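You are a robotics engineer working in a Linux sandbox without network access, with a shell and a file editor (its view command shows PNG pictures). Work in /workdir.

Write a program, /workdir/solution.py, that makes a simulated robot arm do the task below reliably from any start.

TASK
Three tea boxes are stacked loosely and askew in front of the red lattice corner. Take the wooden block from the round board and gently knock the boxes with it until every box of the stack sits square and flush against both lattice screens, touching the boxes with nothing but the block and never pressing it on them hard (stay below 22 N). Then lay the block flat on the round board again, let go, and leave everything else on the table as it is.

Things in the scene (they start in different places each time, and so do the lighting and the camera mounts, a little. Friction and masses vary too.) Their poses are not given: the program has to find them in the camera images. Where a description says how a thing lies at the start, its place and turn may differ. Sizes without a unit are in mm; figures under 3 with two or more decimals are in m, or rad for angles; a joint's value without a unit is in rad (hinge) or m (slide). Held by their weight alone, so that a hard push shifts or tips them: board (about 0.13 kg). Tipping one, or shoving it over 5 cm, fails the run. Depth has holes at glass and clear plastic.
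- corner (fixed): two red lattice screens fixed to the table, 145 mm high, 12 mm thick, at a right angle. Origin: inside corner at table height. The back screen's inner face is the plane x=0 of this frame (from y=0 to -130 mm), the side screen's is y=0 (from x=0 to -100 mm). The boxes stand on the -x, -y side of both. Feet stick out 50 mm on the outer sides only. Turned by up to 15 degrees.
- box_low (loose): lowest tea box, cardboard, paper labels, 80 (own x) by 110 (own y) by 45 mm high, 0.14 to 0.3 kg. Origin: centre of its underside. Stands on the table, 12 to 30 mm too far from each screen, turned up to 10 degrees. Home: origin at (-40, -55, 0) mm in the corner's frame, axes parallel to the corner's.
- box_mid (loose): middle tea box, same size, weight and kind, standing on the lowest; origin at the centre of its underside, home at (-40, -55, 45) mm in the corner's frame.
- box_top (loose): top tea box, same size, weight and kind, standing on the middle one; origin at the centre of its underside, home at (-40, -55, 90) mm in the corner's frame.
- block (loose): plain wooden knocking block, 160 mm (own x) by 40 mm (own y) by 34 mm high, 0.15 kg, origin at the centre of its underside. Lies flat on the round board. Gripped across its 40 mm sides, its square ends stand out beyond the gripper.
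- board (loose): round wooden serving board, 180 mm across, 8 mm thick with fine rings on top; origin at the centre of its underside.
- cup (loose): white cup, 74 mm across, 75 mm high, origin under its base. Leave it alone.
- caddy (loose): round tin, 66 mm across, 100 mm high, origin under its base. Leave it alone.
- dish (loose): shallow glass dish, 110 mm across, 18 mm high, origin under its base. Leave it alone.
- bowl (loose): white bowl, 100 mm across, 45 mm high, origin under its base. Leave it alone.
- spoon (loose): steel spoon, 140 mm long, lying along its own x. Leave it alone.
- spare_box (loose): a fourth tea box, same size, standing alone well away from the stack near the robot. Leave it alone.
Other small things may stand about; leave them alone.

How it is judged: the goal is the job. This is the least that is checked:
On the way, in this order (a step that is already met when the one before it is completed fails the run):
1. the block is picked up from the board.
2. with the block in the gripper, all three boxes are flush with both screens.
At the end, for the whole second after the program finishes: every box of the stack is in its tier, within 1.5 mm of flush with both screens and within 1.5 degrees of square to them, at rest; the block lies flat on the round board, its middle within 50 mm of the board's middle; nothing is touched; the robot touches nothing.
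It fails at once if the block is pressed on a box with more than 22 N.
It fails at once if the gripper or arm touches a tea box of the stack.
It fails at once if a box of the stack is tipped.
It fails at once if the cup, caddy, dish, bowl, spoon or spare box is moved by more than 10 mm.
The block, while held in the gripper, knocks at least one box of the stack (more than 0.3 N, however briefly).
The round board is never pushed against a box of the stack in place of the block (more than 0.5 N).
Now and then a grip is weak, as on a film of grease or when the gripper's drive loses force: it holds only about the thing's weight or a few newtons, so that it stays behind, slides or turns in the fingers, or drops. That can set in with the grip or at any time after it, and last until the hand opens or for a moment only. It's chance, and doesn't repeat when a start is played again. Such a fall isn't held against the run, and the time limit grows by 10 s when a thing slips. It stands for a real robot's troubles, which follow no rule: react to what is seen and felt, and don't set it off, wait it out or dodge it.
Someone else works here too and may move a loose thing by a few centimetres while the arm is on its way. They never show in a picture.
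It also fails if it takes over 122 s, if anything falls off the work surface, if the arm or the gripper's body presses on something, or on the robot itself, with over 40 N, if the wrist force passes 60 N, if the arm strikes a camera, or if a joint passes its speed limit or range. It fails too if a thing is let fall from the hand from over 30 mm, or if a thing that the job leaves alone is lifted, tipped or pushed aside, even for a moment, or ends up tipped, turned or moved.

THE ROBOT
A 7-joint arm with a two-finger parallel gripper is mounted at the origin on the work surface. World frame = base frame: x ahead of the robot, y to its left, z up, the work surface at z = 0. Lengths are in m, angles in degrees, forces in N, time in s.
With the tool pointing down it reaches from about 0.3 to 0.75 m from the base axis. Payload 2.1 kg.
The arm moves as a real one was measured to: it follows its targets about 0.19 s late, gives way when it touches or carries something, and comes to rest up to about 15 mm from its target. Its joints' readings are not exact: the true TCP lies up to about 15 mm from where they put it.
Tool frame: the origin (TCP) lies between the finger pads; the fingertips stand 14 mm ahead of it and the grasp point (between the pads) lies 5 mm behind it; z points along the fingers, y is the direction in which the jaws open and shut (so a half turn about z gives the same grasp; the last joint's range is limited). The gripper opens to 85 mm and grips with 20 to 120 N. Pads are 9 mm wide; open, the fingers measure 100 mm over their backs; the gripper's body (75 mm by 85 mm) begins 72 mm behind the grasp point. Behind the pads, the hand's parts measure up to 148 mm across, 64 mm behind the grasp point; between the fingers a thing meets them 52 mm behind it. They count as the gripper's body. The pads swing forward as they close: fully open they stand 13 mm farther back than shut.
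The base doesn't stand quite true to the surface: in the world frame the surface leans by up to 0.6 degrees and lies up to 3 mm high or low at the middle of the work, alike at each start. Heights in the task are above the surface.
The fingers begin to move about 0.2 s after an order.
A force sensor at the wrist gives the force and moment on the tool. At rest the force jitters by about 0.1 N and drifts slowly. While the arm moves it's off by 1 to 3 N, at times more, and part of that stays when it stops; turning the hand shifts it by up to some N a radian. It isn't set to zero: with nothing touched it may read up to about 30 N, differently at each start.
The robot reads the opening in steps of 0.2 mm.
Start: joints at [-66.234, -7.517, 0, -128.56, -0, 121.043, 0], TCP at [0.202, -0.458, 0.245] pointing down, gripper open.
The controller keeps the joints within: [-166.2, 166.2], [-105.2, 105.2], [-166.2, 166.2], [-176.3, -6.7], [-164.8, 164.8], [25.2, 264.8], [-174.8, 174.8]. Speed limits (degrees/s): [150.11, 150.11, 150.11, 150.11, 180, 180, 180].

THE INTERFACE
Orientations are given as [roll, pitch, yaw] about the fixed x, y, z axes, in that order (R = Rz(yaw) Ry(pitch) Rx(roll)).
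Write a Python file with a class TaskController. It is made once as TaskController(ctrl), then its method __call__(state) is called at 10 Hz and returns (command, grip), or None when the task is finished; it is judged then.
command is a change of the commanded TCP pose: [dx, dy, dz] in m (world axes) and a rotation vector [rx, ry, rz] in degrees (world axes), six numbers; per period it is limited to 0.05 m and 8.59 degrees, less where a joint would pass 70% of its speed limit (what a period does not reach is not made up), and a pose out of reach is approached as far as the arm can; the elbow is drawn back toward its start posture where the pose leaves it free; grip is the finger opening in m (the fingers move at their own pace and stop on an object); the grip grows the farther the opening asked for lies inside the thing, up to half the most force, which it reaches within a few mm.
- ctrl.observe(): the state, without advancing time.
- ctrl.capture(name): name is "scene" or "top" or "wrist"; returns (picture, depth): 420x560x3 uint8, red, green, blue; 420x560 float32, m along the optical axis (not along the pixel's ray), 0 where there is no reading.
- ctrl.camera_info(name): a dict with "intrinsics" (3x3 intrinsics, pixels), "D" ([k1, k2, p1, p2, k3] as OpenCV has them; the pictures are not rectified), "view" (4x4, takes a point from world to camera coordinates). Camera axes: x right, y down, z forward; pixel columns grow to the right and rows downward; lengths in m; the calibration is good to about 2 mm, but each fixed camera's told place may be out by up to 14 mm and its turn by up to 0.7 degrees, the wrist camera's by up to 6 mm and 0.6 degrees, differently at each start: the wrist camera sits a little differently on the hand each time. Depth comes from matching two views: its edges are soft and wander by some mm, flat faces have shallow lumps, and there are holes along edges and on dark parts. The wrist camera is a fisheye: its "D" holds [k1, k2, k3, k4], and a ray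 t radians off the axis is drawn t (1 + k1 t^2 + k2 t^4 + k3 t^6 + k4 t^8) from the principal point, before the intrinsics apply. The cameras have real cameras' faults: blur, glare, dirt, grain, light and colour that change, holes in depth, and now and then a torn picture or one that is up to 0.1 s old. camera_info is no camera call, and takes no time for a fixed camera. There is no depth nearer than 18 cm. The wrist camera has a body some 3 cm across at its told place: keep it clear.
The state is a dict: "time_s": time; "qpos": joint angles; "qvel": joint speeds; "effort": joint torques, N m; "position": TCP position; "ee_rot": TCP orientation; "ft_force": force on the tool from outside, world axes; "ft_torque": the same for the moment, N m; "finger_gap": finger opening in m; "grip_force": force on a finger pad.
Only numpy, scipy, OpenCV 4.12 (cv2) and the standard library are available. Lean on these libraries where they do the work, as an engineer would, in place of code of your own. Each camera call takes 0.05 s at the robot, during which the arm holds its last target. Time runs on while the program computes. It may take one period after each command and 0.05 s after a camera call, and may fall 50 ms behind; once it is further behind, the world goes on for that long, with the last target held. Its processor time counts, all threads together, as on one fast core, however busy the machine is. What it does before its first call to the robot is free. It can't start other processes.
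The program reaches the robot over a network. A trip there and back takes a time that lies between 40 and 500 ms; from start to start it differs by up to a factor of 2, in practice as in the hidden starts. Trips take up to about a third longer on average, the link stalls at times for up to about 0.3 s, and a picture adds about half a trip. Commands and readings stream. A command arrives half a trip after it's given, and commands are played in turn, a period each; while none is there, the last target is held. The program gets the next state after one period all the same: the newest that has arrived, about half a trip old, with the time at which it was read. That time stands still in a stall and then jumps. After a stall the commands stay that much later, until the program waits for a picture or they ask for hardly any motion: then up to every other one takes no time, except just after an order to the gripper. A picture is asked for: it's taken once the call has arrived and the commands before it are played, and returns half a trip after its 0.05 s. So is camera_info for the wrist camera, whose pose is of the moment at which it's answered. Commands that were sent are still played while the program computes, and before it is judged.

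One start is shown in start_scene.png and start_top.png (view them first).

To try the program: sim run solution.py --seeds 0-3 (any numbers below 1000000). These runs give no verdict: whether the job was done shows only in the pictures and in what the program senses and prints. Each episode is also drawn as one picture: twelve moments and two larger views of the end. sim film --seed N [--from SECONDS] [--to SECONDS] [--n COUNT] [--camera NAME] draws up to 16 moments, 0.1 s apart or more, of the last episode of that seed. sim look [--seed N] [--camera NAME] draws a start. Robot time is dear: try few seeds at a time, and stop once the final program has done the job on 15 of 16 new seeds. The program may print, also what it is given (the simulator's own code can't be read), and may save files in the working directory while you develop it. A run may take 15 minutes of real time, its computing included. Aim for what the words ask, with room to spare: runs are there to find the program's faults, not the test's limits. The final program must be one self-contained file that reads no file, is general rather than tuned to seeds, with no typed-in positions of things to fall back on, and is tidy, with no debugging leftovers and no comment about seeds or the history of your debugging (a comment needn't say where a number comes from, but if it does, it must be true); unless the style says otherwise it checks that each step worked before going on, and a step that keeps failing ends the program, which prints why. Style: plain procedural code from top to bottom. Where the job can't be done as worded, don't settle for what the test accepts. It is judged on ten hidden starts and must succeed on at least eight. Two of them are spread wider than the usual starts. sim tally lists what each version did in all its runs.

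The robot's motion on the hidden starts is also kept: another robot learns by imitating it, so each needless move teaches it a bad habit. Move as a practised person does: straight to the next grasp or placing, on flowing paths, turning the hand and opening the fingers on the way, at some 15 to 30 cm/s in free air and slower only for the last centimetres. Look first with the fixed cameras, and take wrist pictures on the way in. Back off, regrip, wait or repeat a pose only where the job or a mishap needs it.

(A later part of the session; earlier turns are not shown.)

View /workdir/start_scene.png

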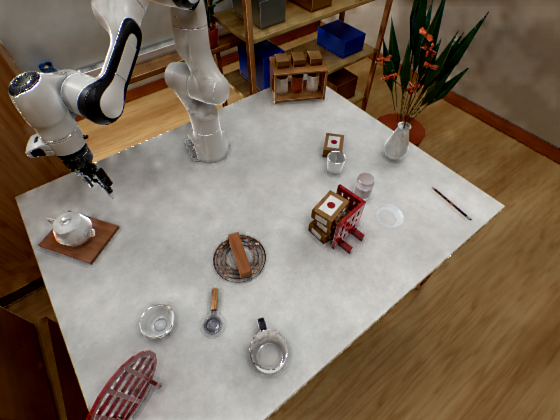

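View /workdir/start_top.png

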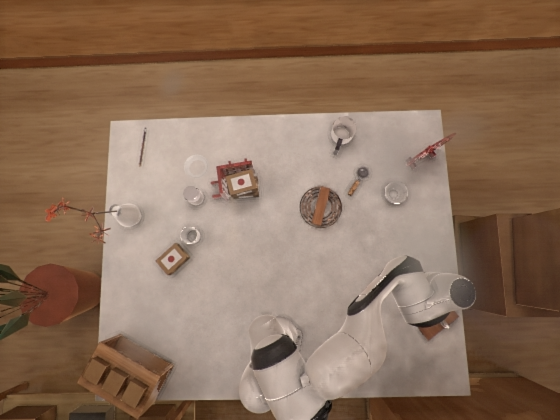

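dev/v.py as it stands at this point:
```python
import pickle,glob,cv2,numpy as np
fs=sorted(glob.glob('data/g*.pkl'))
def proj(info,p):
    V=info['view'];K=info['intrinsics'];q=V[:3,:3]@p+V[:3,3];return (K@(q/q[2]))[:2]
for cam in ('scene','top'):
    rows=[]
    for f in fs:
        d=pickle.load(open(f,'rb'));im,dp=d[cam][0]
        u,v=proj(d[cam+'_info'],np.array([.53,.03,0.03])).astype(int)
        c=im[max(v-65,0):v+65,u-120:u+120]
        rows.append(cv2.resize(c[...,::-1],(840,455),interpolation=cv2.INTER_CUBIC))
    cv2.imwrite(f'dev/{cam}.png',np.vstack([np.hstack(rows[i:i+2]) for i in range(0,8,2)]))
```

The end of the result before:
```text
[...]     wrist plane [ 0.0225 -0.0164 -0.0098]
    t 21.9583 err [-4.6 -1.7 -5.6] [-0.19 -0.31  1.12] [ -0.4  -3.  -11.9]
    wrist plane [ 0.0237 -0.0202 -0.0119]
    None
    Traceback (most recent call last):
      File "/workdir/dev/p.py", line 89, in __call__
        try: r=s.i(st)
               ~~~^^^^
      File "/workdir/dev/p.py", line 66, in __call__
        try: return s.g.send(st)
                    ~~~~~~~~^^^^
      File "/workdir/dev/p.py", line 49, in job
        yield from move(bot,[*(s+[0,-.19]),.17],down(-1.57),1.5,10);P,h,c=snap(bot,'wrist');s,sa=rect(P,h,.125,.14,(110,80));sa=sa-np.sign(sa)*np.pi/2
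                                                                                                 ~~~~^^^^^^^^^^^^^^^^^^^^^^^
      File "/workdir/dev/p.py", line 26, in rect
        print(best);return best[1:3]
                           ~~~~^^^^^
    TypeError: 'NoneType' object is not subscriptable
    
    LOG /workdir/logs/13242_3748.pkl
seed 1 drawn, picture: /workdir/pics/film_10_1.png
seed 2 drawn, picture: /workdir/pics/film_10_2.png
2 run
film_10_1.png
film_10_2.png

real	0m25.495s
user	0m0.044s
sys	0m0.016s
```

```bash
cd /workdir; cat > dev/show.py <<'E'
import pickle,sys,cv2,numpy as np
L=pickle.load(open(sys.argv[1],'rb'))
ps=[p for p in L['pics'] if p['name']=='wrist']
t=[]
for p in ps:
    im=p['img'][...,::-1].copy()
    if len(sys.argv)>2: im[p['depth']==0]=im[p['depth']==0]*[.7,1,.7]
    cv2.putText(im,'%.1f'%p['st']['time_s'],(5,20),0,.6,(0,255,255),2);t.append(im)
while len(t)%3:t.append(t[0]*0)
cv2.imwrite('dev/a.png',np.vstack([np.hstack(t[i:i+3]) for i in range(0,len(t),3)]))
E
python3 dev/show.py logs/13242_3748.pkl d
```

View /workdir/dev/a.png

View /workdir/pics/film_10_2.png

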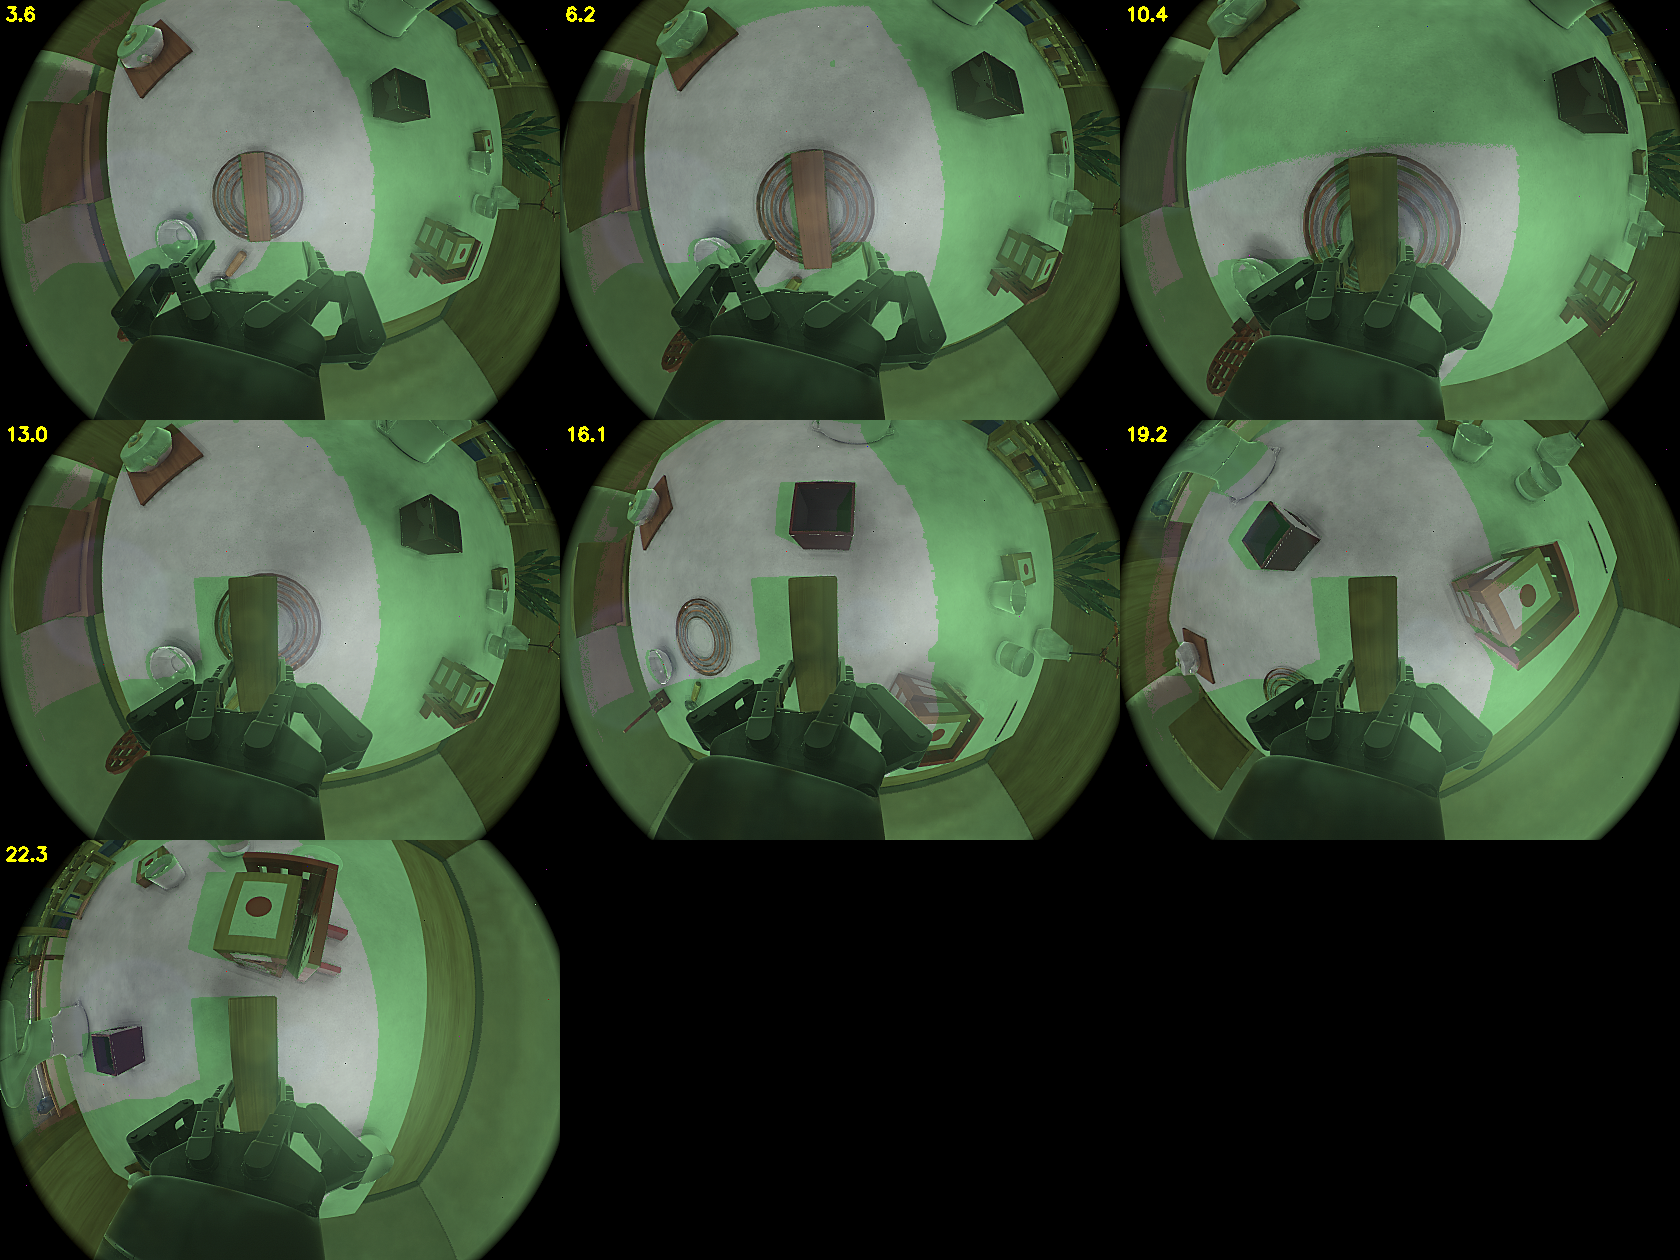

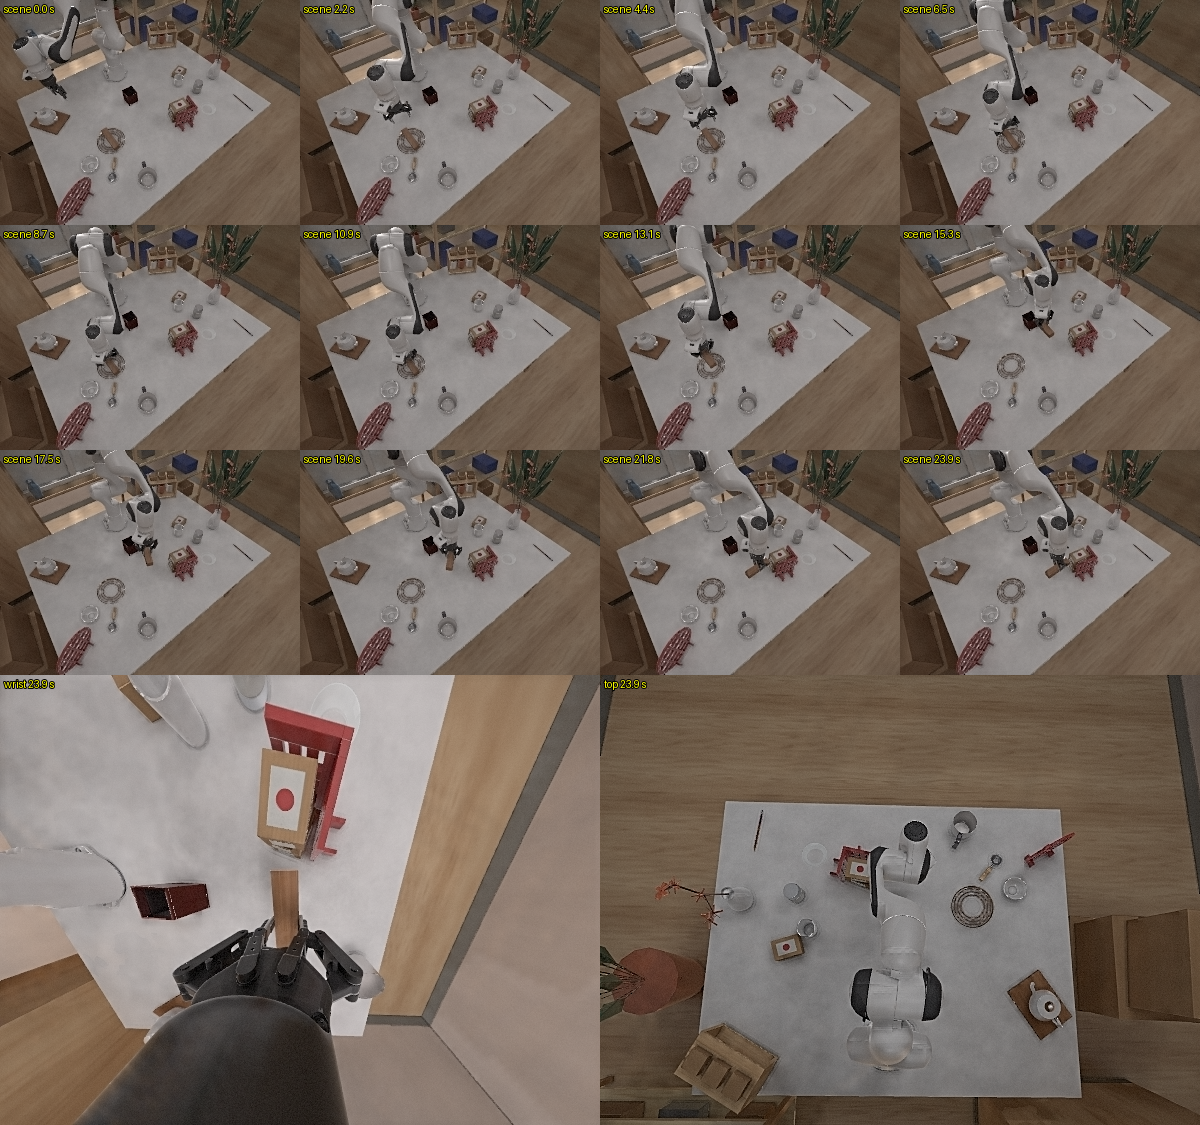

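```bash
cd /workdir; cat > dev/z.py <<'E'
import pickle,cv2,numpy as np
r=[]
for f in ('logs/13242_3747.pkl','logs/13242_3748.pkl'):
    L=pickle.load(open(f,'rb'));ps=[p for p in L['pics'] if p['name']=='wrist']
    r.append(np.hstack([cv2.resize(c[...,::-1],None,fx=3,fy=3,interpolation=cv2.INTER_CUBIC) for c in (ps[6]['img'][:190,190:380],ps[5]['img'][90:280,310:500],ps[2]['img'][130:320,170:360])]))
    for (n,i,s),p in zip(L['infos'],L['pics']): print(n,p['t0'],p['st']['time_s'],s['time_s'])
cv2.imwrite('dev/a.png',np.vstack(r))
for s,c,g,p,R in L['steps'][:32]+L['steps'][52:90]: print(s['time_s'],(p*1000).round(1),(s['position']*1000).round(1),s['ft_force'].round(1),s['finger_gap'],s['grip_force'])
E
python3 dev/z.py
```

View /workdir/dev/a.png

```text
top 0.0 0.3 0.3
wrist 3.3667 3.8167 4.0667
wrist 6.1167 6.5417 6.8
wrist 10.5583 11.0083 11.2583
wrist 13.2583 13.7083 13.9583
wrist 16.4583 16.8917 17.1417
wrist 19.6417 20.0833 20.3333
wrist 22.825 23.275 23.525
top 0.0 0.2583 0.2583
wrist 3.2583 3.6167 3.825
wrist 5.825 6.1833 6.3833
wrist 10.0833 10.45 10.6583
wrist 12.65 13.0167 13.225
wrist 15.725 16.0917 16.3083
wrist 18.8083 19.2417 19.4583
wrist 21.9583 22.325 22.525
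0.0 [ 203.8 -456.9  245.3] [ 201.6 -457.8  245.6] [ -0.3  -2.6 -10.3] 0.08534399999999999 0.0
0.3583 [ 210.1 -454.4  244.3] [ 201.6 -457.8  245.6] [ -0.2  -2.6 -10.2] 0.08534399999999999 0.0
0.4583 [ 220.  -450.3  242.8] [ 201.6 -457.8  245.6] [ -0.2  -2.6 -10.5] 0.08534399999999999 0.0
0.5583 [ 233.  -445.   240.9] [ 201.6 -457.8  245.6] [ -0.1  -2.8 -10.4] 0.08534399999999999 0.0
0.6583 [ 248.8 -438.6  238.5] [ 201.8 -457.7  245.6] [ -0.4  -2.5 -10.4] 0.08534399999999999 0.0
0.75 [ 266.9 -431.2  235.8] [ 203.5 -457.   245.6] [ -0.6  -3.2 -10.6] 0.085008 0.0
0.8583 [ 286.8 -423.1  232.8] [ 209.5 -454.2  245.3] [ -0.2  -3.1 -10.3] 0.085008 0.0
0.9583 [ 308.  -414.4  229.6] [ 219.1 -449.4  244.4] [-0.9 -2.9 -9. ] 0.085008 0.0
1.05 [ 330.1 -405.4  226.2] [ 230.9 -443.2  242.7] [ -0.4  -3.4 -10.1] 0.085008 0.0
1.1583 [ 352.7 -396.2  222.8] [ 247.8 -434.7  240.1] [-1.1 -3.3 -9.8] 0.085008 0.0
1.2583 [ 375.3 -387.   219.4] [ 265.5 -426.   236.8] [ -1.   -3.8 -10.7] 0.085008 0.0
1.3583 [ 397.4 -377.9  216.1] [ 284.5 -416.3  232.9] [ -1.1  -3.2 -12.2] 0.085008 0.0
1.4583 [ 418.7 -369.3  212.9] [ 304.7 -406.2  229.2] [  0.4  -1.9 -12.1] 0.085008 0.0
1.5583 [ 438.5 -361.2  209.9] [ 326.1 -396.3  226.1] [ -0.4  -1.2 -11.2] 0.085008 0.0
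1.6583 [ 456.6 -353.8  207.1] [ 348.2 -386.4  223.2] [ -0.9  -2.7 -10.9] 0.085008 0.0
1.7583 [ 472.4 -347.4  204.7] [ 370.4 -376.5  220.3] [  0.8  -3.7 -10.8] 0.085008 0.0
1.8583 [ 485.4 -342.   202.8] [ 392.4 -366.7  217.3] [ -0.1  -2.5 -11. ] 0.085008 0.0
1.9583 [ 495.3 -338.   201.3] [ 413.5 -357.2  214.2] [ -0.9  -2.1 -10.1] 0.085008 0.0
2.05 [ 501.6 -335.4  200.3] [ 431.6 -349.4  211.5] [  0.3  -2.7 -10.2] 0.085008 0.0
2.1583 [ 503.8 -334.6  200. ] [ 451.  -341.7  208.4] [  0.1  -1.6 -10.3] 0.085008 0.0
2.25 [ 503.8 -334.6  200. ] [ 465.6 -336.4  205.8] [ -0.9  -2.4 -10.2] 0.085008 0.0
2.3583 [ 503.8 -334.6  200. ] [ 480.1 -331.5  203. ] [ -0.   -1.4 -10.5] 0.085008 0.0
2.4583 [ 503.8 -334.6  200. ] [ 490.6 -328.4  200.8] [ -0.3  -2.2 -10.9] 0.085008 0.0
2.5583 [ 503.8 -334.6  200. ] [ 497.8 -326.5  199.1] [  0.2  -1.8 -10.1] 0.085008 0.0
2.6583 [ 503.8 -334.6  200. ] [ 501.6 -325.9  198.1] [ -0.3  -1.7 -10.8] 0.085008 0.0
2.75 [ 503.8 -334.6  200. ] [ 502.8 -326.5  197.7] [  0.2  -1.6 -10.5] 0.085008 0.0
2.85 [ 503.8 -334.6  200. ] [ 502.8 -327.8  197.8] [ -0.5  -1.8 -10.4] 0.085008 0.0
2.95 [ 503.8 -334.6  200. ] [ 502.5 -328.8  198. ] [ -0.5  -2.3 -10.2] 0.085008 0.0
3.05 [ 503.8 -334.6  200. ] [ 502.3 -329.3  198.1] [ -0.3  -2.2 -10.3] 0.085008 0.0
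3.1583 [ 503.8 -334.6  200. ] [ 502.3 -329.5  198. ] [ -0.2  -1.9 -10.3] 0.085008 0.0
3.2583 [ 503.8 -334.6  197.5] [ 502.3 -329.5  197.9] [ -0.1  -2.1 -10.6] 0.085008 0.0
3.9167 [ 503.8 -334.6  190.6] [ 502.  -330.3  197.8] [ -0.4  -2.1 -10.3] 0.085008 0.0
6.5833 [ 502.7 -336.4   97.7] [ 503.4 -332.6  108.8] [ -0.3  -2.  -10.3] 0.085008 0.0
6.6833 [ 501.9 -337.7   89.7] [ 503.5 -332.6  108.8] [ -0.5  -1.8 -10.3] 0.085008 0.0
6.7833 [ 501.1 -339.1   80.5] [ 503.4 -332.7  108.8] [ -0.3  -2.1 -10.3] 0.085008 0.0
6.8833 [ 500.2 -340.6   70.8] [ 503.4 -333.2  108.6] [ 0.  -1.9 -9.7] 0.085008 0.0
6.975 [ 499.3 -342.    61. ] [ 503.2 -333.9  106.7] [-0.5 -2.1 -9.8] 0.085008 0.0
7.0833 [ 498.4 -343.4   51.9] [ 502.4 -334.9  101.3] [-0.5 -1.6 -9.6] 0.085008 0.0
7.1833 [ 497.7 -344.7   43.8] [ 501.4 -335.9   93.5] [-0.3 -2.  -9.7] 0.085008 0.0
7.275 [ 497.1 -345.7   37.3] [ 500.3 -337.    84.7] [-0.2 -2.9 -9. ] 0.085008 0.0
7.3833 [ 496.7 -346.3   33.1] [ 499.2 -338.3   73.5] [ -0.6  -1.8 -10.5] 0.085008 0.0
7.4833 [ 496.6 -346.6   31.5] [ 498.2 -339.6   63.3] [ -0.2  -2.1 -10.6] 0.085008 0.0
7.575 [ 496.6 -346.6   31.5] [ 497.5 -340.7   54.6] [  0.3  -2.1 -10. ] 0.085008 0.0
7.6833 [ 496.6 -346.6   31.5] [ 496.6 -341.8   45.4] [ -0.2  -2.8 -10.5] 0.085008 0.0
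7.7833 [ 496.6 -346.6   31.5] [ 495.9 -342.5   38.7] [ -1.2  -1.8 -11.1] 0.085008 0.0
7.8833 [ 496.6 -346.6   31.5] [ 495.3 -343.    34. ] [ -0.7  -2.6 -10.7] 0.085008 0.0
7.9833 [ 496.6 -346.6   31.5] [ 494.9 -343.2   31.8] [ -0.4  -2.  -10.5] 0.085008 0.0
8.0833 [ 496.6 -346.6   31.5] [ 494.9 -343.4   31.6] [-0.4 -1.8 -9.9] 0.085008 0.0
8.1833 [ 496.6 -346.6   31.5] [ 494.9 -343.5   31.6] [ -0.2  -2.4 -10.2] 0.085008 0.0
8.2833 [ 496.6 -346.6   31.5] [ 494.9 -343.7   31.6] [ -0.2  -1.9 -10.3] 0.085008 0.0
8.375 [ 496.6 -346.6   31.5] [ 494.8 -343.8   31.6] [ -0.5  -1.9 -10.4] 0.085008 0.0
8.4833 [ 496.6 -346.6   31.5] [ 494.7 -343.9   31.6] [ -0.1  -2.1 -10.3] 0.085008 0.0
8.5833 [ 496.6 -346.6   31.5] [ 494.6 -344.    31.6] [ -0.2  -2.  -10.5] 0.085008 0.0
8.6833 [ 496.6 -346.6   31.5] [ 494.6 -344.1   31.6] [ -0.1  -2.  -10.3] 0.085008 0.0
8.7833 [ 496.6 -346.6   31.5] [ 494.6 -344.1   31.6] [ -0.2  -2.  -10.5] 0.085008 0.0
8.8833 [ 496.6 -346.6   31.5] [ 494.6 -344.1   31.6] [ -0.2  -2.2 -10.4] 0.085008 0.0
8.9833 [ 496.6 -346.6   31.5] [ 494.5 -344.2   31.6] [ -0.2  -2.1 -10.3] 0.085008 0.0
9.075 [ 496.6 -346.6   31.5] [ 494.5 -344.3   31.6] [ -0.4  -2.1 -10.4] 0.074088 0.0
9.1833 [ 496.6 -346.6   31.5] [ 494.5 -344.3   31.6] [ -0.1  -2.1 -10.6] 0.057791999999999996 0.0
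9.2833 [ 496.6 -346.6   31.5] [ 494.4 -344.4   31.6] [ -0.1  -2.  -10.1] 0.042839999999999996 0.3794504050165415
9.3833 [ 496.6 -346.6   31.5] [ 495.2 -345.1   33.1] [ -0.2  -2.3 -10.8] 0.037632 62.45403631677618
9.4833 [ 496.6 -346.6   31.5] [ 494.8 -344.9   32.2] [ -1.1  -1.6 -10.2] 0.037632 62.67394777183654
9.5833 [ 496.6 -346.6   31.5] [ 494.8 -344.9   32.2] [-0.4 -1.8 -8.6] 0.037632 62.8934487135848
9.6833 [ 496.6 -346.6   31.5] [ 494.8 -344.9   32.2] [-0.5 -1.6 -8.3] 0.037632 62.90313966572285
9.7833 [ 496.6 -346.6   31.5] [ 494.8 -344.9   32.2] [-0.6 -1.7 -8.4] 0.037632 62.90496650937712
9.875 [ 496.6 -346.6   31.5] [ 494.8 -344.9   32.2] [-0.7 -1.9 -8.6] 0.037632 62.906791298592
9.9833 [ 496.6 -346.6   31.5] [ 494.8 -344.9   32.2] [-0.8 -1.6 -8.4] 0.037632 62.9083050013287
10.0833 [ 496.6 -346.5   34.9] [ 494.8 -344.9   32.2] [-0.5 -1.7 -8.1] 0.037632 62.91088286525337
10.7583 [ 496.6 -346.3   43.9] [ 494.8 -344.9   32.2] [-0.7 -1.4 -8.5] 0.037632 62.91921587224351
10.8583 [ 496.6 -346.    57.1] [ 494.8 -344.9   32.1] [-0.7 -1.5 -8.2] 0.037632 62.920367768383585
```

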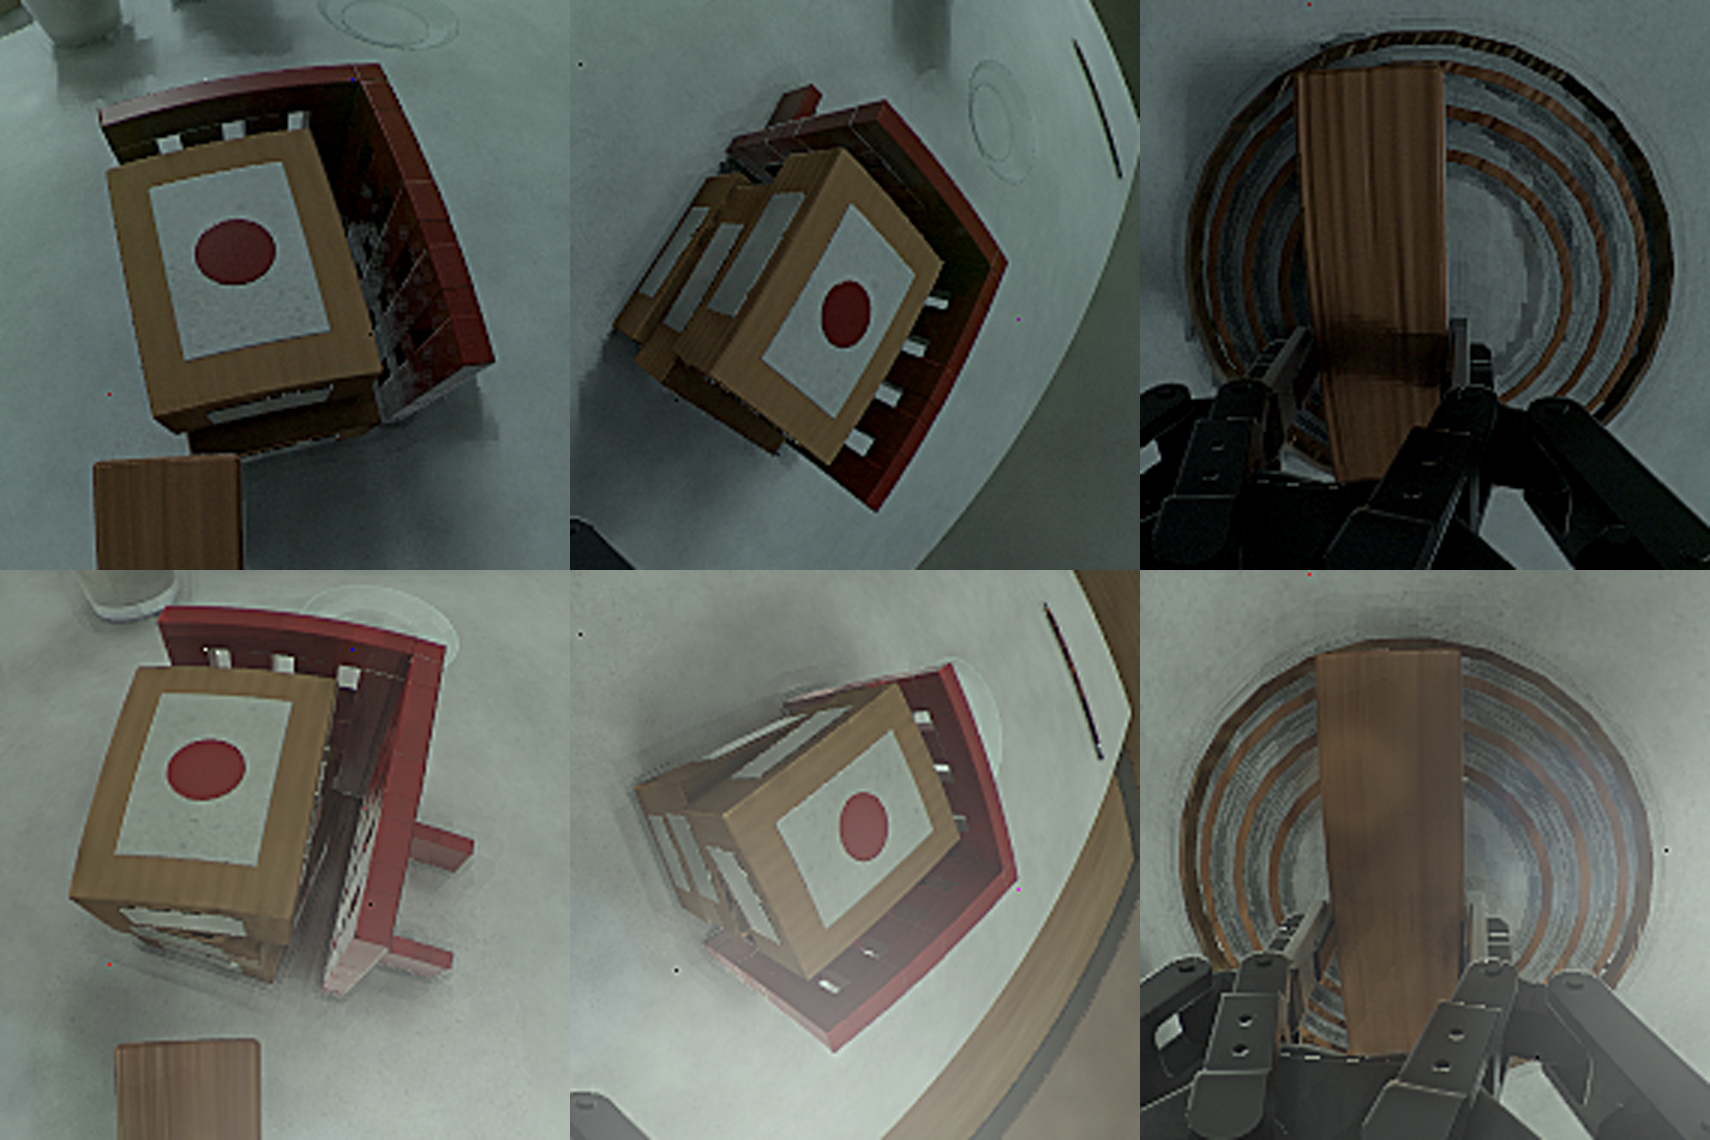

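```bash
cd /workdir; cat > dev/a_head.py <<'E'
"""Knock three stacked tea boxes square into the lattice corner with a wooden block.

The job is one generator, job(), that yields a command each period. Poses are 4x4
matrices in the robot's frame; lengths are in m, angles in rad, forces in N.
"""
from types import SimpleNamespace

import cv2
import numpy as np
from scipy.interpolate import CubicSpline
from scipy.ndimage import gaussian_filter1d, map_coordinates
from scipy.optimize import least_squares
from scipy.spatial.transform import Rotation, RotationSpline

cv2.setNumThreads(1)

# Sizes of the things.
BLOCK = np.array([0.160, 0.040, 0.034])
BOX = np.array([0.080, 0.110, 0.045])
SCREEN_LENGTH = np.array([0.100, 0.130])
SCREEN_HEIGHT = 0.145
SCREEN_THICKNESS = 0.012
BOARD_RADIUS = 0.090
BOARD_HEIGHT = 0.008
TOP_LABEL = np.array([0.052, 0.072])

E
cat > dev/b_see.py <<'E'

# ---------------------------------------------------------------- poses

def pose(x=0.0, y=0.0, z=0.0, yaw=0.0):
    return shifted(np.eye(4), [x, y, z, 0.0, 0.0, yaw])


def shifted(T, change):
    """T moved by change[:3] and turned about its origin by change[3:], in the outer axes."""
    out = T.copy()
    out[:3, 3] += change[:3]
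    out[:3, :3] = Rotation.from_rotvec(change[3:]).as_matrix() @ T[:3, :3]
    return out


def difference(A, B):
    """The change that takes B to A."""
    turn = Rotation.from_matrix(A[:3, :3] @ B[:3, :3].T).as_rotvec()
    return np.r_[A[:3, 3] - B[:3, 3], turn]


def apply(T, points):
    return np.asarray(points) @ T[:3, :3].T + T[:3, 3]


def yaw_of(T):
    return np.arctan2(T[1, 0], T[0, 0])


def wrap(angle, period=2 * np.pi):
    return (angle + period / 2) % period - period / 2


def tcp_of(state):
    T = np.eye(4)
    T[:3, :3] = Rotation.from_euler("xyz", state["ee_rot"], degrees=True).as_matrix()
    T[:3, 3] = state["position"]
    return T


inv = np.linalg.inv


# ---------------------------------------------------------------- pictures

def make_camera(name, info):
    """A camera's lens, with the ray of every second pixel."""
    K, D = np.array(info["intrinsics"], float), np.array(info["D"], float)
    lens = cv2.fisheye if name == "wrist" else cv2
    pixels = np.mgrid[0:420:2, 0:560:2][::-1].reshape(2, -1).T.astype(np.float32)
    rays = lens.undistortPoints(pixels[:, None].copy(), K, D).reshape(210, 280, 2)
    rays = np.dstack([rays, np.ones((210, 280))])
    return SimpleNamespace(K=K, D=D, lens=lens, rays=rays, pose=inv(info["view"]))


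def make_view(camera, where, picture, depth):
    """A picture with the table's frame, heights above it and white-balanced colours."""
    depth = depth[::2, ::2]
    points = apply(where, camera.rays * depth[..., None])
    work = (depth > 0) & (np.hypot(points[..., 0] - 0.5, points[..., 1]) < 0.5)
    flat = work & (np.abs(points[..., 2]) < 0.035)
    if flat.sum() < 1500:
        return None
    sample = points[flat][::5]
    near = np.ones(len(sample), bool)
    for tolerance in (0.012, 0.007, 0.004, 0.004):
        plane = np.linalg.lstsq(np.c_[sample[near, :2], np.ones(near.sum())], sample[near, 2], rcond=None)[0]
        near = np.abs(sample[:, :2] @ plane[:2] + plane[2] - sample[:, 2]) < tolerance
    table = shifted(pose(z=plane[2]), [0, 0, 0, plane[1], -plane[0], 0])
    points = apply(inv(table), points)
    points[depth == 0] = np.nan
    white = np.median(picture[::2, ::2][work & (np.abs(points[..., 2]) < 0.005)][::7], axis=0)
    r, g, b = cv2.split(picture.astype(np.float32) / np.maximum(white, 1).astype(np.float32))
    height = cv2.resize(points[..., 2].astype(np.float32), (560, 420), interpolation=cv2.INTER_NEAREST)
    return SimpleNamespace(camera=camera, pose=where, table=table, points=points, height=height,
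                           red=r - 2 * g + b, brown=r - b, light=(r + g + b) / 3)


def on_table(view, T):
    """T's place and turn on the table as this view sees it."""
    local = inv(view.table) @ T
    return view.table @ pose(local[0, 3], local[1, 3], 0.0, yaw_of(local))


def project(view, points):
    local = apply(inv(view.pose), points).reshape(-1, 1, 3)
    zero = np.zeros(3)
    return view.camera.lens.projectPoints(local, zero, zero, view.camera.K, view.camera.D)[0][:, 0]


def rectify(view, image, frame, half, cell):
    """The image as it falls on the frame's xy plane, in cells out to half on each side."""
    n = int(half / cell)
    local = inv(view.pose) @ frame
    to_ray = np.c_[local[:3, :2] * cell, apply(local, [-n * cell, -n * cell, 0.0])]
    maps = view.camera.lens.initUndistortRectifyMap(
        view.camera.K, view.camera.D, inv(to_ray), np.eye(3), (2 * n + 1, 2 * n + 1), cv2.CV_32FC1)
    return cv2.remap(image.astype(np.float32), *maps, cv2.INTER_LINEAR)


def locate(view, evidence, shape, height, guess, reach, turns, cell):
    """Search the table round guess for a shape that lies at a height.

    shape(x, y) gives masks of where the evidence should and should not be.
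    Returns the pose on the table and a score from 0 to 1.
    """
    guess = on_table(view, guess)
    n = int(shape.radius / cell)
    plan = rectify(view, evidence, guess @ pose(z=height), reach + n * cell, cell)
    y, x = np.mgrid[-n:n + 1, -n:n + 1] * cell
    best = (-np.inf, None, None)
    for turn in turns:
        c, s = np.cos(turn), np.sin(turn)
        inside, outside = shape.masks(c * x + s * y, c * y - s * x)
        template = (inside / inside.sum() - outside / outside.sum()).astype(np.float32)
        scores = cv2.matchTemplate(plan, template, cv2.TM_CCORR)
        _, score, _, place = cv2.minMaxLoc(scores)
        if score > best[0]:
            best = (score, (np.array(place) - len(scores) // 2) * cell, turn)
    return guess @ pose(*best[1], 0.0, best[2]), best[0]


def fit_edges(view, image, edges, T, free=(0, 1, 5), reaches=(6, 3, 2)):
    """Move T, along the free ones of its six axes, until the image falls off across its edges.

    edges holds a point and an outward direction in each row.
    Returns the pose and the share of the points that sit on an edge.
    """
    free = list(free)
    points = edges[:, :3]
    for reach in reaches:
        def pixels_at(p):
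            return project(view, apply(T, p))
        pixels = pixels_at(points)
        slopes = np.stack([pixels_at(points + 1e-4 * axis) - pixels for axis in np.eye(3)], axis=2) / 1e-4
        along = np.einsum("nij,nj->ni", slopes, edges[:, 6:9])
        along /= np.linalg.norm(along, axis=1, keepdims=True)
        across = along[:, ::-1] * [1, -1]
        across *= np.sign(np.einsum("ni,nij,nj->n", across, slopes, edges[:, 3:6]))[:, None]

        steps = np.arange(-reach - 2, reach + 2.01, 0.25)
        line = pixels[:, None] + across[:, None] * steps[:, None]
        profile = sum(map_coordinates(image, (line + k * along[:, None])[..., ::-1].T, order=1).T
                      for k in (-1, 0, 1)) / 3
        fall = -gaussian_filter1d(profile, 3.0, axis=1, order=1)[:, 8:-8] * 4
        offset, strength = steps[8:-8][fall.argmax(axis=1)], fall.max(axis=1)
        seen = (strength > max(0.012, 0.25 * np.median(strength))) & (np.abs(offset) < reach)
        if seen.sum() < 10:
            return T, 0.0

        normal = np.einsum("ni,nij->nj", across, slopes)
        jacobian = np.c_[normal, np.cross(points, normal)][:, free]
        prior = np.diag(np.array([30, 30, 30, 3, 3, 3])[free])
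        A, b = np.r_[jacobian[seen], prior], np.r_[offset[seen], np.zeros(len(free))]
        change = np.zeros(6)
        change[free] = least_squares(lambda v: A @ v - b, np.zeros(len(free)), jac=lambda v: A.copy(),
                                     loss="soft_l1", f_scale=0.3, x_scale="jac", max_nfev=15).x
        T = T @ shifted(np.eye(4), change)
    return T, float(np.mean(seen & (np.abs(jacobian @ change[free] - offset) < 0.8)))


# ---------------------------------------------------------------- the things' shapes

def outline(corners, normal=(0, 0, 1), spacing=0.005):
    """Edge points of a path that runs anticlockwise about the normal: point, outward, along."""
    rows = []
    for a, b in zip(np.array(corners[:-1], float), np.array(corners[1:], float)):
        length = np.linalg.norm(b - a)
        along = (b - a) / length
        for s in np.linspace(0.003, length - 0.003, max(2, int(length / spacing))):
            rows.append(np.r_[a + s * along, np.cross(along, normal), along])
    return np.array(rows)


def rectangle(size, z):
    x, y = size[0] / 2, size[1] / 2
    return outline([(x, y, z), (-x, y, z), (-x, -y, z), (x, -y, z), (x, y, z)])


def block_masks(x, y):
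    beyond = np.maximum(np.abs(x) - BLOCK[0] / 2, np.abs(y) - BLOCK[1] / 2)
    return beyond < 0, (beyond > 0.002) & (beyond < 0.016)


def corner_masks(x, y):
    beyond = np.maximum(x, y) - SCREEN_THICKNESS
    short = np.maximum(-SCREEN_LENGTH[0] - x, -SCREEN_LENGTH[1] - y)
    band = (beyond > -SCREEN_THICKNESS) & (beyond < 0.012) & (short < 0.012)
    inside = band & (beyond < 0) & (short < 0)
    return inside, band & ~inside


def board_masks(x, y):
    beyond = np.hypot(x, y) - BOARD_RADIUS
    return (beyond > -0.008) & (beyond < 0), (beyond > 0.003) & (beyond < 0.014)


def label_masks(x, y):
    beyond = np.maximum(np.abs(x) - TOP_LABEL[0] / 2, np.abs(y) - TOP_LABEL[1] / 2)
    return (beyond > 0) & (beyond < 0.012), (beyond < 0) & (beyond > -0.010)


BLOCK_SHAPE = SimpleNamespace(masks=block_masks, radius=0.105)
CORNER_SHAPE = SimpleNamespace(masks=corner_masks, radius=0.150)
BOARD_SHAPE = SimpleNamespace(masks=board_masks, radius=0.106)
LABEL_SHAPE = SimpleNamespace(masks=label_masks, radius=0.064)

BLOCK_EDGES = rectangle(BLOCK, BLOCK[2])
LABEL_EDGES = rectangle(TOP_LABEL, BOX[2])
CORNER_EDGES = outline([(0, -SCREEN_LENGTH[1], SCREEN_HEIGHT),
                        (SCREEN_THICKNESS, -SCREEN_LENGTH[1], SCREEN_HEIGHT),
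                        (SCREEN_THICKNESS, SCREEN_THICKNESS, SCREEN_HEIGHT),
                        (-SCREEN_LENGTH[0], SCREEN_THICKNESS, SCREEN_HEIGHT),
                        (-SCREEN_LENGTH[0], 0, SCREEN_HEIGHT)])

E
cat > dev/off.py <<'E'
import pickle,glob,time,sys
exec(open('dev/a_head.py').read()+open('dev/b_see.py').read())
np.set_printoptions(precision=1,suppress=True,linewidth=200)
def P(T,ref=np.eye(4)):
    T=inv(ref)@T;return np.r_[T[:3,3]*1000,np.degrees(Rotation.from_matrix(T[:3,:3]).as_rotvec())]
def draw(v,img,items,centre,half=80,k=4):
    c=project(v,np.array([centre]))[0].astype(int);M=np.array([[k,0,k*(half-c[0])],[0,k,k*(half-c[1])]],float)
    o=cv2.warpAffine(img[...,::-1].copy(),M,(2*half*k,2*half*k),flags=cv2.INTER_CUBIC)
    for T,e in items:
        for p in project(v,apply(T,e[:,:3])): cv2.circle(o,tuple(np.round(M@[*p,1]).astype(int).tolist()),1,(0,255,0),-1)
    return o
def grid(t,n,f='dev/a.png'):
    t=list(t)
    while len(t)%n:t.append(t[0]*0)
    cv2.imwrite(f,np.vstack([np.hstack(t[i:i+n]) for i in range(0,len(t),n)]))
def sat(a,v,full): return np.clip(a/(v.light+.1)/full,0,1)
E
cat > dev/t1.py <<'E'
exec(open('dev/off.py').read())
t=[]
for f in sorted(glob.glob('data/g*.pkl')):
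    d=pickle.load(open(f,'rb'))
    for n in ('top','scene'):
        cam=make_camera(n,d[n+'_info']);t0=time.time();v=make_view(cam,cam.pose,*d[n][0]);t1=time.time()
        ev=sat(v.brown,v,.25)*((v.height>.02)&(v.height<.058))
        B,sb=locate(v,ev,BLOCK_SHAPE,.042,pose(.5,0),.5,np.radians(np.arange(-90,90,6)),.006);t2=time.time()
        ev=sat(v.red,v,.3)*~((v.height<.06)|(v.height>.18))
        C,sc=locate(v,ev,CORNER_SHAPE,.145,pose(.55,0),.4,np.radians(np.arange(-30,31,4)),.005);t3=time.time()
        C2,s2=fit_edges(v,v.red,CORNER_EDGES,C,reaches=(3,2));t4=time.time()
        D,sd=locate(v,np.clip((1-v.light)/.4,0,1),BOARD_SHAPE,.008,B,.08,[0],.003)
        print(n,P(B)[[0,1,5]],round(sb,2),P(C)[[0,1,5]],round(sc,2),P(C2)[[0,1,5]],round(s2,2),P(D,B)[:2],round(sd,2),np.diff([t0,t1,t2,t3,t4])*1000)
for f in ('logs/13242_3747.pkl','logs/13242_3748.pkl'):
    L=pickle.load(open(f,'rb'));cam=make_camera('wrist',L['info']['wrist'])
    C=pose(.63,.1,0,.1) if '47' in f else pose(.7,.19)
    for i,((n,info,s),p) in enumerate(zip(L['infos'],L['pics'])):
        if n!='wrist':continue
        v=make_view(cam,inv(info['view']),p['img'],p['depth'])
        if i<3:
            B,sb=locate(v,sat(v.brown,v,.25)*~(v.height<.02),BLOCK_SHAPE,.042,tcp_of(s),.08,np.radians(np.arange(-90,90,5)),.003)
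            B2,s2=fit_edges(v,v.brown,BLOCK_EDGES,B@pose(z=.008));B3,s3=fit_edges(v,v.brown,BLOCK_EDGES,B2,(0,1,2,5))
            print('block',P(B),sb,P(B2),s2,P(B3,B2),s3)
            t.append(draw(v,p['img'],[(B2,BLOCK_EDGES)],B2[:3,3],70,3))
        if i>=5:
            C1,sc=locate(v,sat(v.red,v,.3),CORNER_SHAPE,.145,C,.06,np.radians(np.arange(-20,21,2)),.003)
            C2,s2=fit_edges(v,v.red,CORNER_EDGES,C1);C3,s3=fit_edges(v,v.red,CORNER_EDGES,C2,(0,1,2,5))
            X,sx=locate(v,sat(v.brown,v,.3),LABEL_SHAPE,.135,C2@pose(-.06,-.075),.04,np.radians(np.arange(-20,21,3)),.002)
            X2,sx2=fit_edges(v,-v.brown,LABEL_EDGES,X@pose(z=.09))
            print('corner',P(C1),round(sc,2),P(C2),round(s2,2),P(C3,C2),round(s3,2),'box',P(X2,C2),round(sx,2),round(sx2,2))
            t.append(draw(v,p['img'],[(C2,CORNER_EDGES),(X2,LABEL_EDGES),(X2,rectangle(BOX,.045))],apply(X2,[0,0,.045]),70,3))
grid(t,5)
E
python3 dev/t1.py
```

View /workdir/dev/a.png

```text
top [ 404. -222.    6.] 0.89 [725.  20. -14.] 0.74 [727.2  20.7 -14.6] 0.93 [18.  9.] 0.7 [18.4 23.7 12.7  7.3]
scene [ 404.1 -222.2    6. ] 0.9 [745.1  14.8 -14. ] 0.55 [743.9  14.9 -12.9] 0.59 [9. 9.] 0.62 [16.1 20.6  8.7  3.9]
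top [ 368.  -203.8   18. ] 0.88 [600.  120.1  14. ] 0.77 [603.8 118.5  12.7] 0.98 [-3.  9.] 0.65 [10.7 12.2  8.1  4. ]
scene [ 392.  -221.9   18. ] 0.89 [620.  105.1  22. ] 0.56 [618.8 104.7  21.9] 0.31 [-12.   9.] 0.54 [ 8.8 12.6  7.8  3.8]
top [ 499.9 -330.1   -0. ] 0.82 [704.9 189.9 -14. ] 0.78 [701.1 190.7 -11.3] 0.93 [ 6. -3.] 0.73 [ 9.5 16.7 11.3  6.5]
scene [ 494.  -323.9   -0. ] 0.84 [715. 200.  -6.] 0.5 [721.7 194.  -10.5] 0.63 [-3.  0.] 0.68 [10.6 11.9  7.7  4.1]
top [ 350. -258.  -24.] 0.89 [700. 110.   2.] 0.78 [704.1 110.7   2. ] 1.0 [21. -9.] 0.66 [ 7.2 12.3  8.2  3.6]
scene [ 368. -252.  -24.] 0.86 [720. 130.  10.] 0.55 [726.7 123.9   4.9] 0.57 [  9. -12.] 0.59 [ 7.6 11.7  8.   3.9]
top [ 404.  -347.9  -18. ] 0.87 [670.  100.1 -14. ] 0.73 [670.9 104.9 -12.6] 0.94 [  3. -12.] 0.78 [ 8.2 12.3  7.8  3.9]
scene [ 422. -354.  -18.] 0.88 [700. 105.  -6.] 0.54 [703.9  99.1 -10.8] 0.61 [ -9. -12.] 0.66 [ 8.3 12.1  8.   4.5]
top [ 440.  -245.9  -54. ] 0.83 [685.  60.  -6.] 0.76 [684.1  58.7  -6.9] 0.96 [-0.  9.] 0.68 [ 7.1 11.9  8.1  3.8]
scene [ 458. -258.  -54.] 0.85 [685.  55.  -6.] 0.51 [682.1  53.8  -5.4] 0.89 [-9.  3.] 0.56 [ 7.4 12.2  8.2  4.3]
top [ 481.9 -252.    -0. ] 0.85 [694.9 170.  -10. ] 0.76 [695.  172.3  -7.1] 0.91 [ 3. 18.] 0.78 [10.  16.9 10.4  6.4]
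scene [ 482. -240.   -6.] 0.9 [725. 175.  -6.] 0.52 [724.5 179.2  -4.2] 0.59 [-6. 12.] 0.7 [ 8.  13.1 10.8  3.8]
top [ 416. -384.   -6.] 0.85 [710.  25.  -2.] 0.78 [713.6  21.7  -3.5] 0.98 [-3. 15.] 0.7 [ 8.7 13.8  7.7  3.5]
scene [ 434. -372.   -6.] 0.83 [750.  30.  -2.] 0.58 [752.4  24.6  -4.3] 0.65 [-3.  9.] 0.63 [ 8.5 13.   8.   4. ]
block [ 383.8 -238.7    0.5   -1.4   -0.5   20.6] 0.9606951475143433 [ 384.2 -237.3    8.4   -1.4   -0.5   20.6] 0.9625 [-0.3  0.2  1.2  0.  -0.  -0.1] 0.9875
block [ 385.9 -234.1    0.8   -1.2   -0.7   20.7] 0.925834059715271 [ 385.3 -233.6    8.8   -1.2   -0.7   20.8] 0.65 [-0.2  0.5  0.7  0.   0.   0.1] 0.675
corner [622.   90.1  -1.9  -1.4  -0.8  13.7] 0.81 [620.6  89.5  -1.9  -1.4  -0.8  13.9] 0.98 [-4.4 -1.6  2.2  0.   0.   0.3] 1.0 box [-64.9 -69.9  90.    0.    0.   -0.9] 0.46 0.52
corner [616.3  86.5  -3.1  -1.5  -0.6  13.7] 0.87 [616.3  85.9  -3.1  -1.5  -0.6  14. ] 0.93 [-3.  -1.6  2.4 -0.   0.   0.1] 1.0 box [-64.8 -74.4  90.   -0.    0.   -0.9] 0.83 0.79
corner [613.6  83.2  -3.8  -1.5  -0.5  11.7] 0.8 [611.8  84.8  -3.9  -1.5  -0.5  13.8] 0.93 [-1.1 -1.9  2.2  0.  -0.   0.1] 1.0 box [-65.  -74.4  90.   -0.   -0.   -0.7] 0.82 0.79
block [ 493.4 -349.7    2.5   -1.4   -0.2    3.1] 0.9367470145225525 [ 494.5 -347.8   10.5   -1.4   -0.2    1.6] 1.0 [ 0.4 -0.3 -2.5  0.  -0.  -0. ] 1.0
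block [ 495.  -343.4    2.    -1.2   -0.4    3.2] 0.9154826998710632 [ 495.9 -343.9   10.    -1.2   -0.4    1.9] 0.95 [ 0.1 -0.3 -1.9  0.  -0.  -0. ] 0.975
corner [693.9 184.    3.3  -0.7  -1.2 -10. ] 0.68 [694.8 182.9   3.3  -0.7  -1.2 -10.6] 0.8 [-0.7 -1.   0.6 -0.   0.  -0. ] 0.8 box [-61.4 -70.9  90.   -0.    0.    2.6] 0.58 0.69
corner [696.9 175.    3.   -0.8  -1.4 -12. ] 0.84 [696.5 177.6   3.   -0.8  -1.4 -11. ] 1.0 [ 0.4  0.5 -0.4  0.   0.   0. ] 1.0 box [-61.2 -73.9  90.   -0.   -0.    2.5] 0.75 0.58
corner [694.  172.    1.   -1.   -1.5 -10. ] 0.82 [694.9 172.5   1.   -1.   -1.5 -11.1] 0.96 [ 0.1  0.7 -0.8  0.   0.   0. ] 0.96 box [-62.1 -74.   90.    0.    0.    2.5] 0.79 0.5
```

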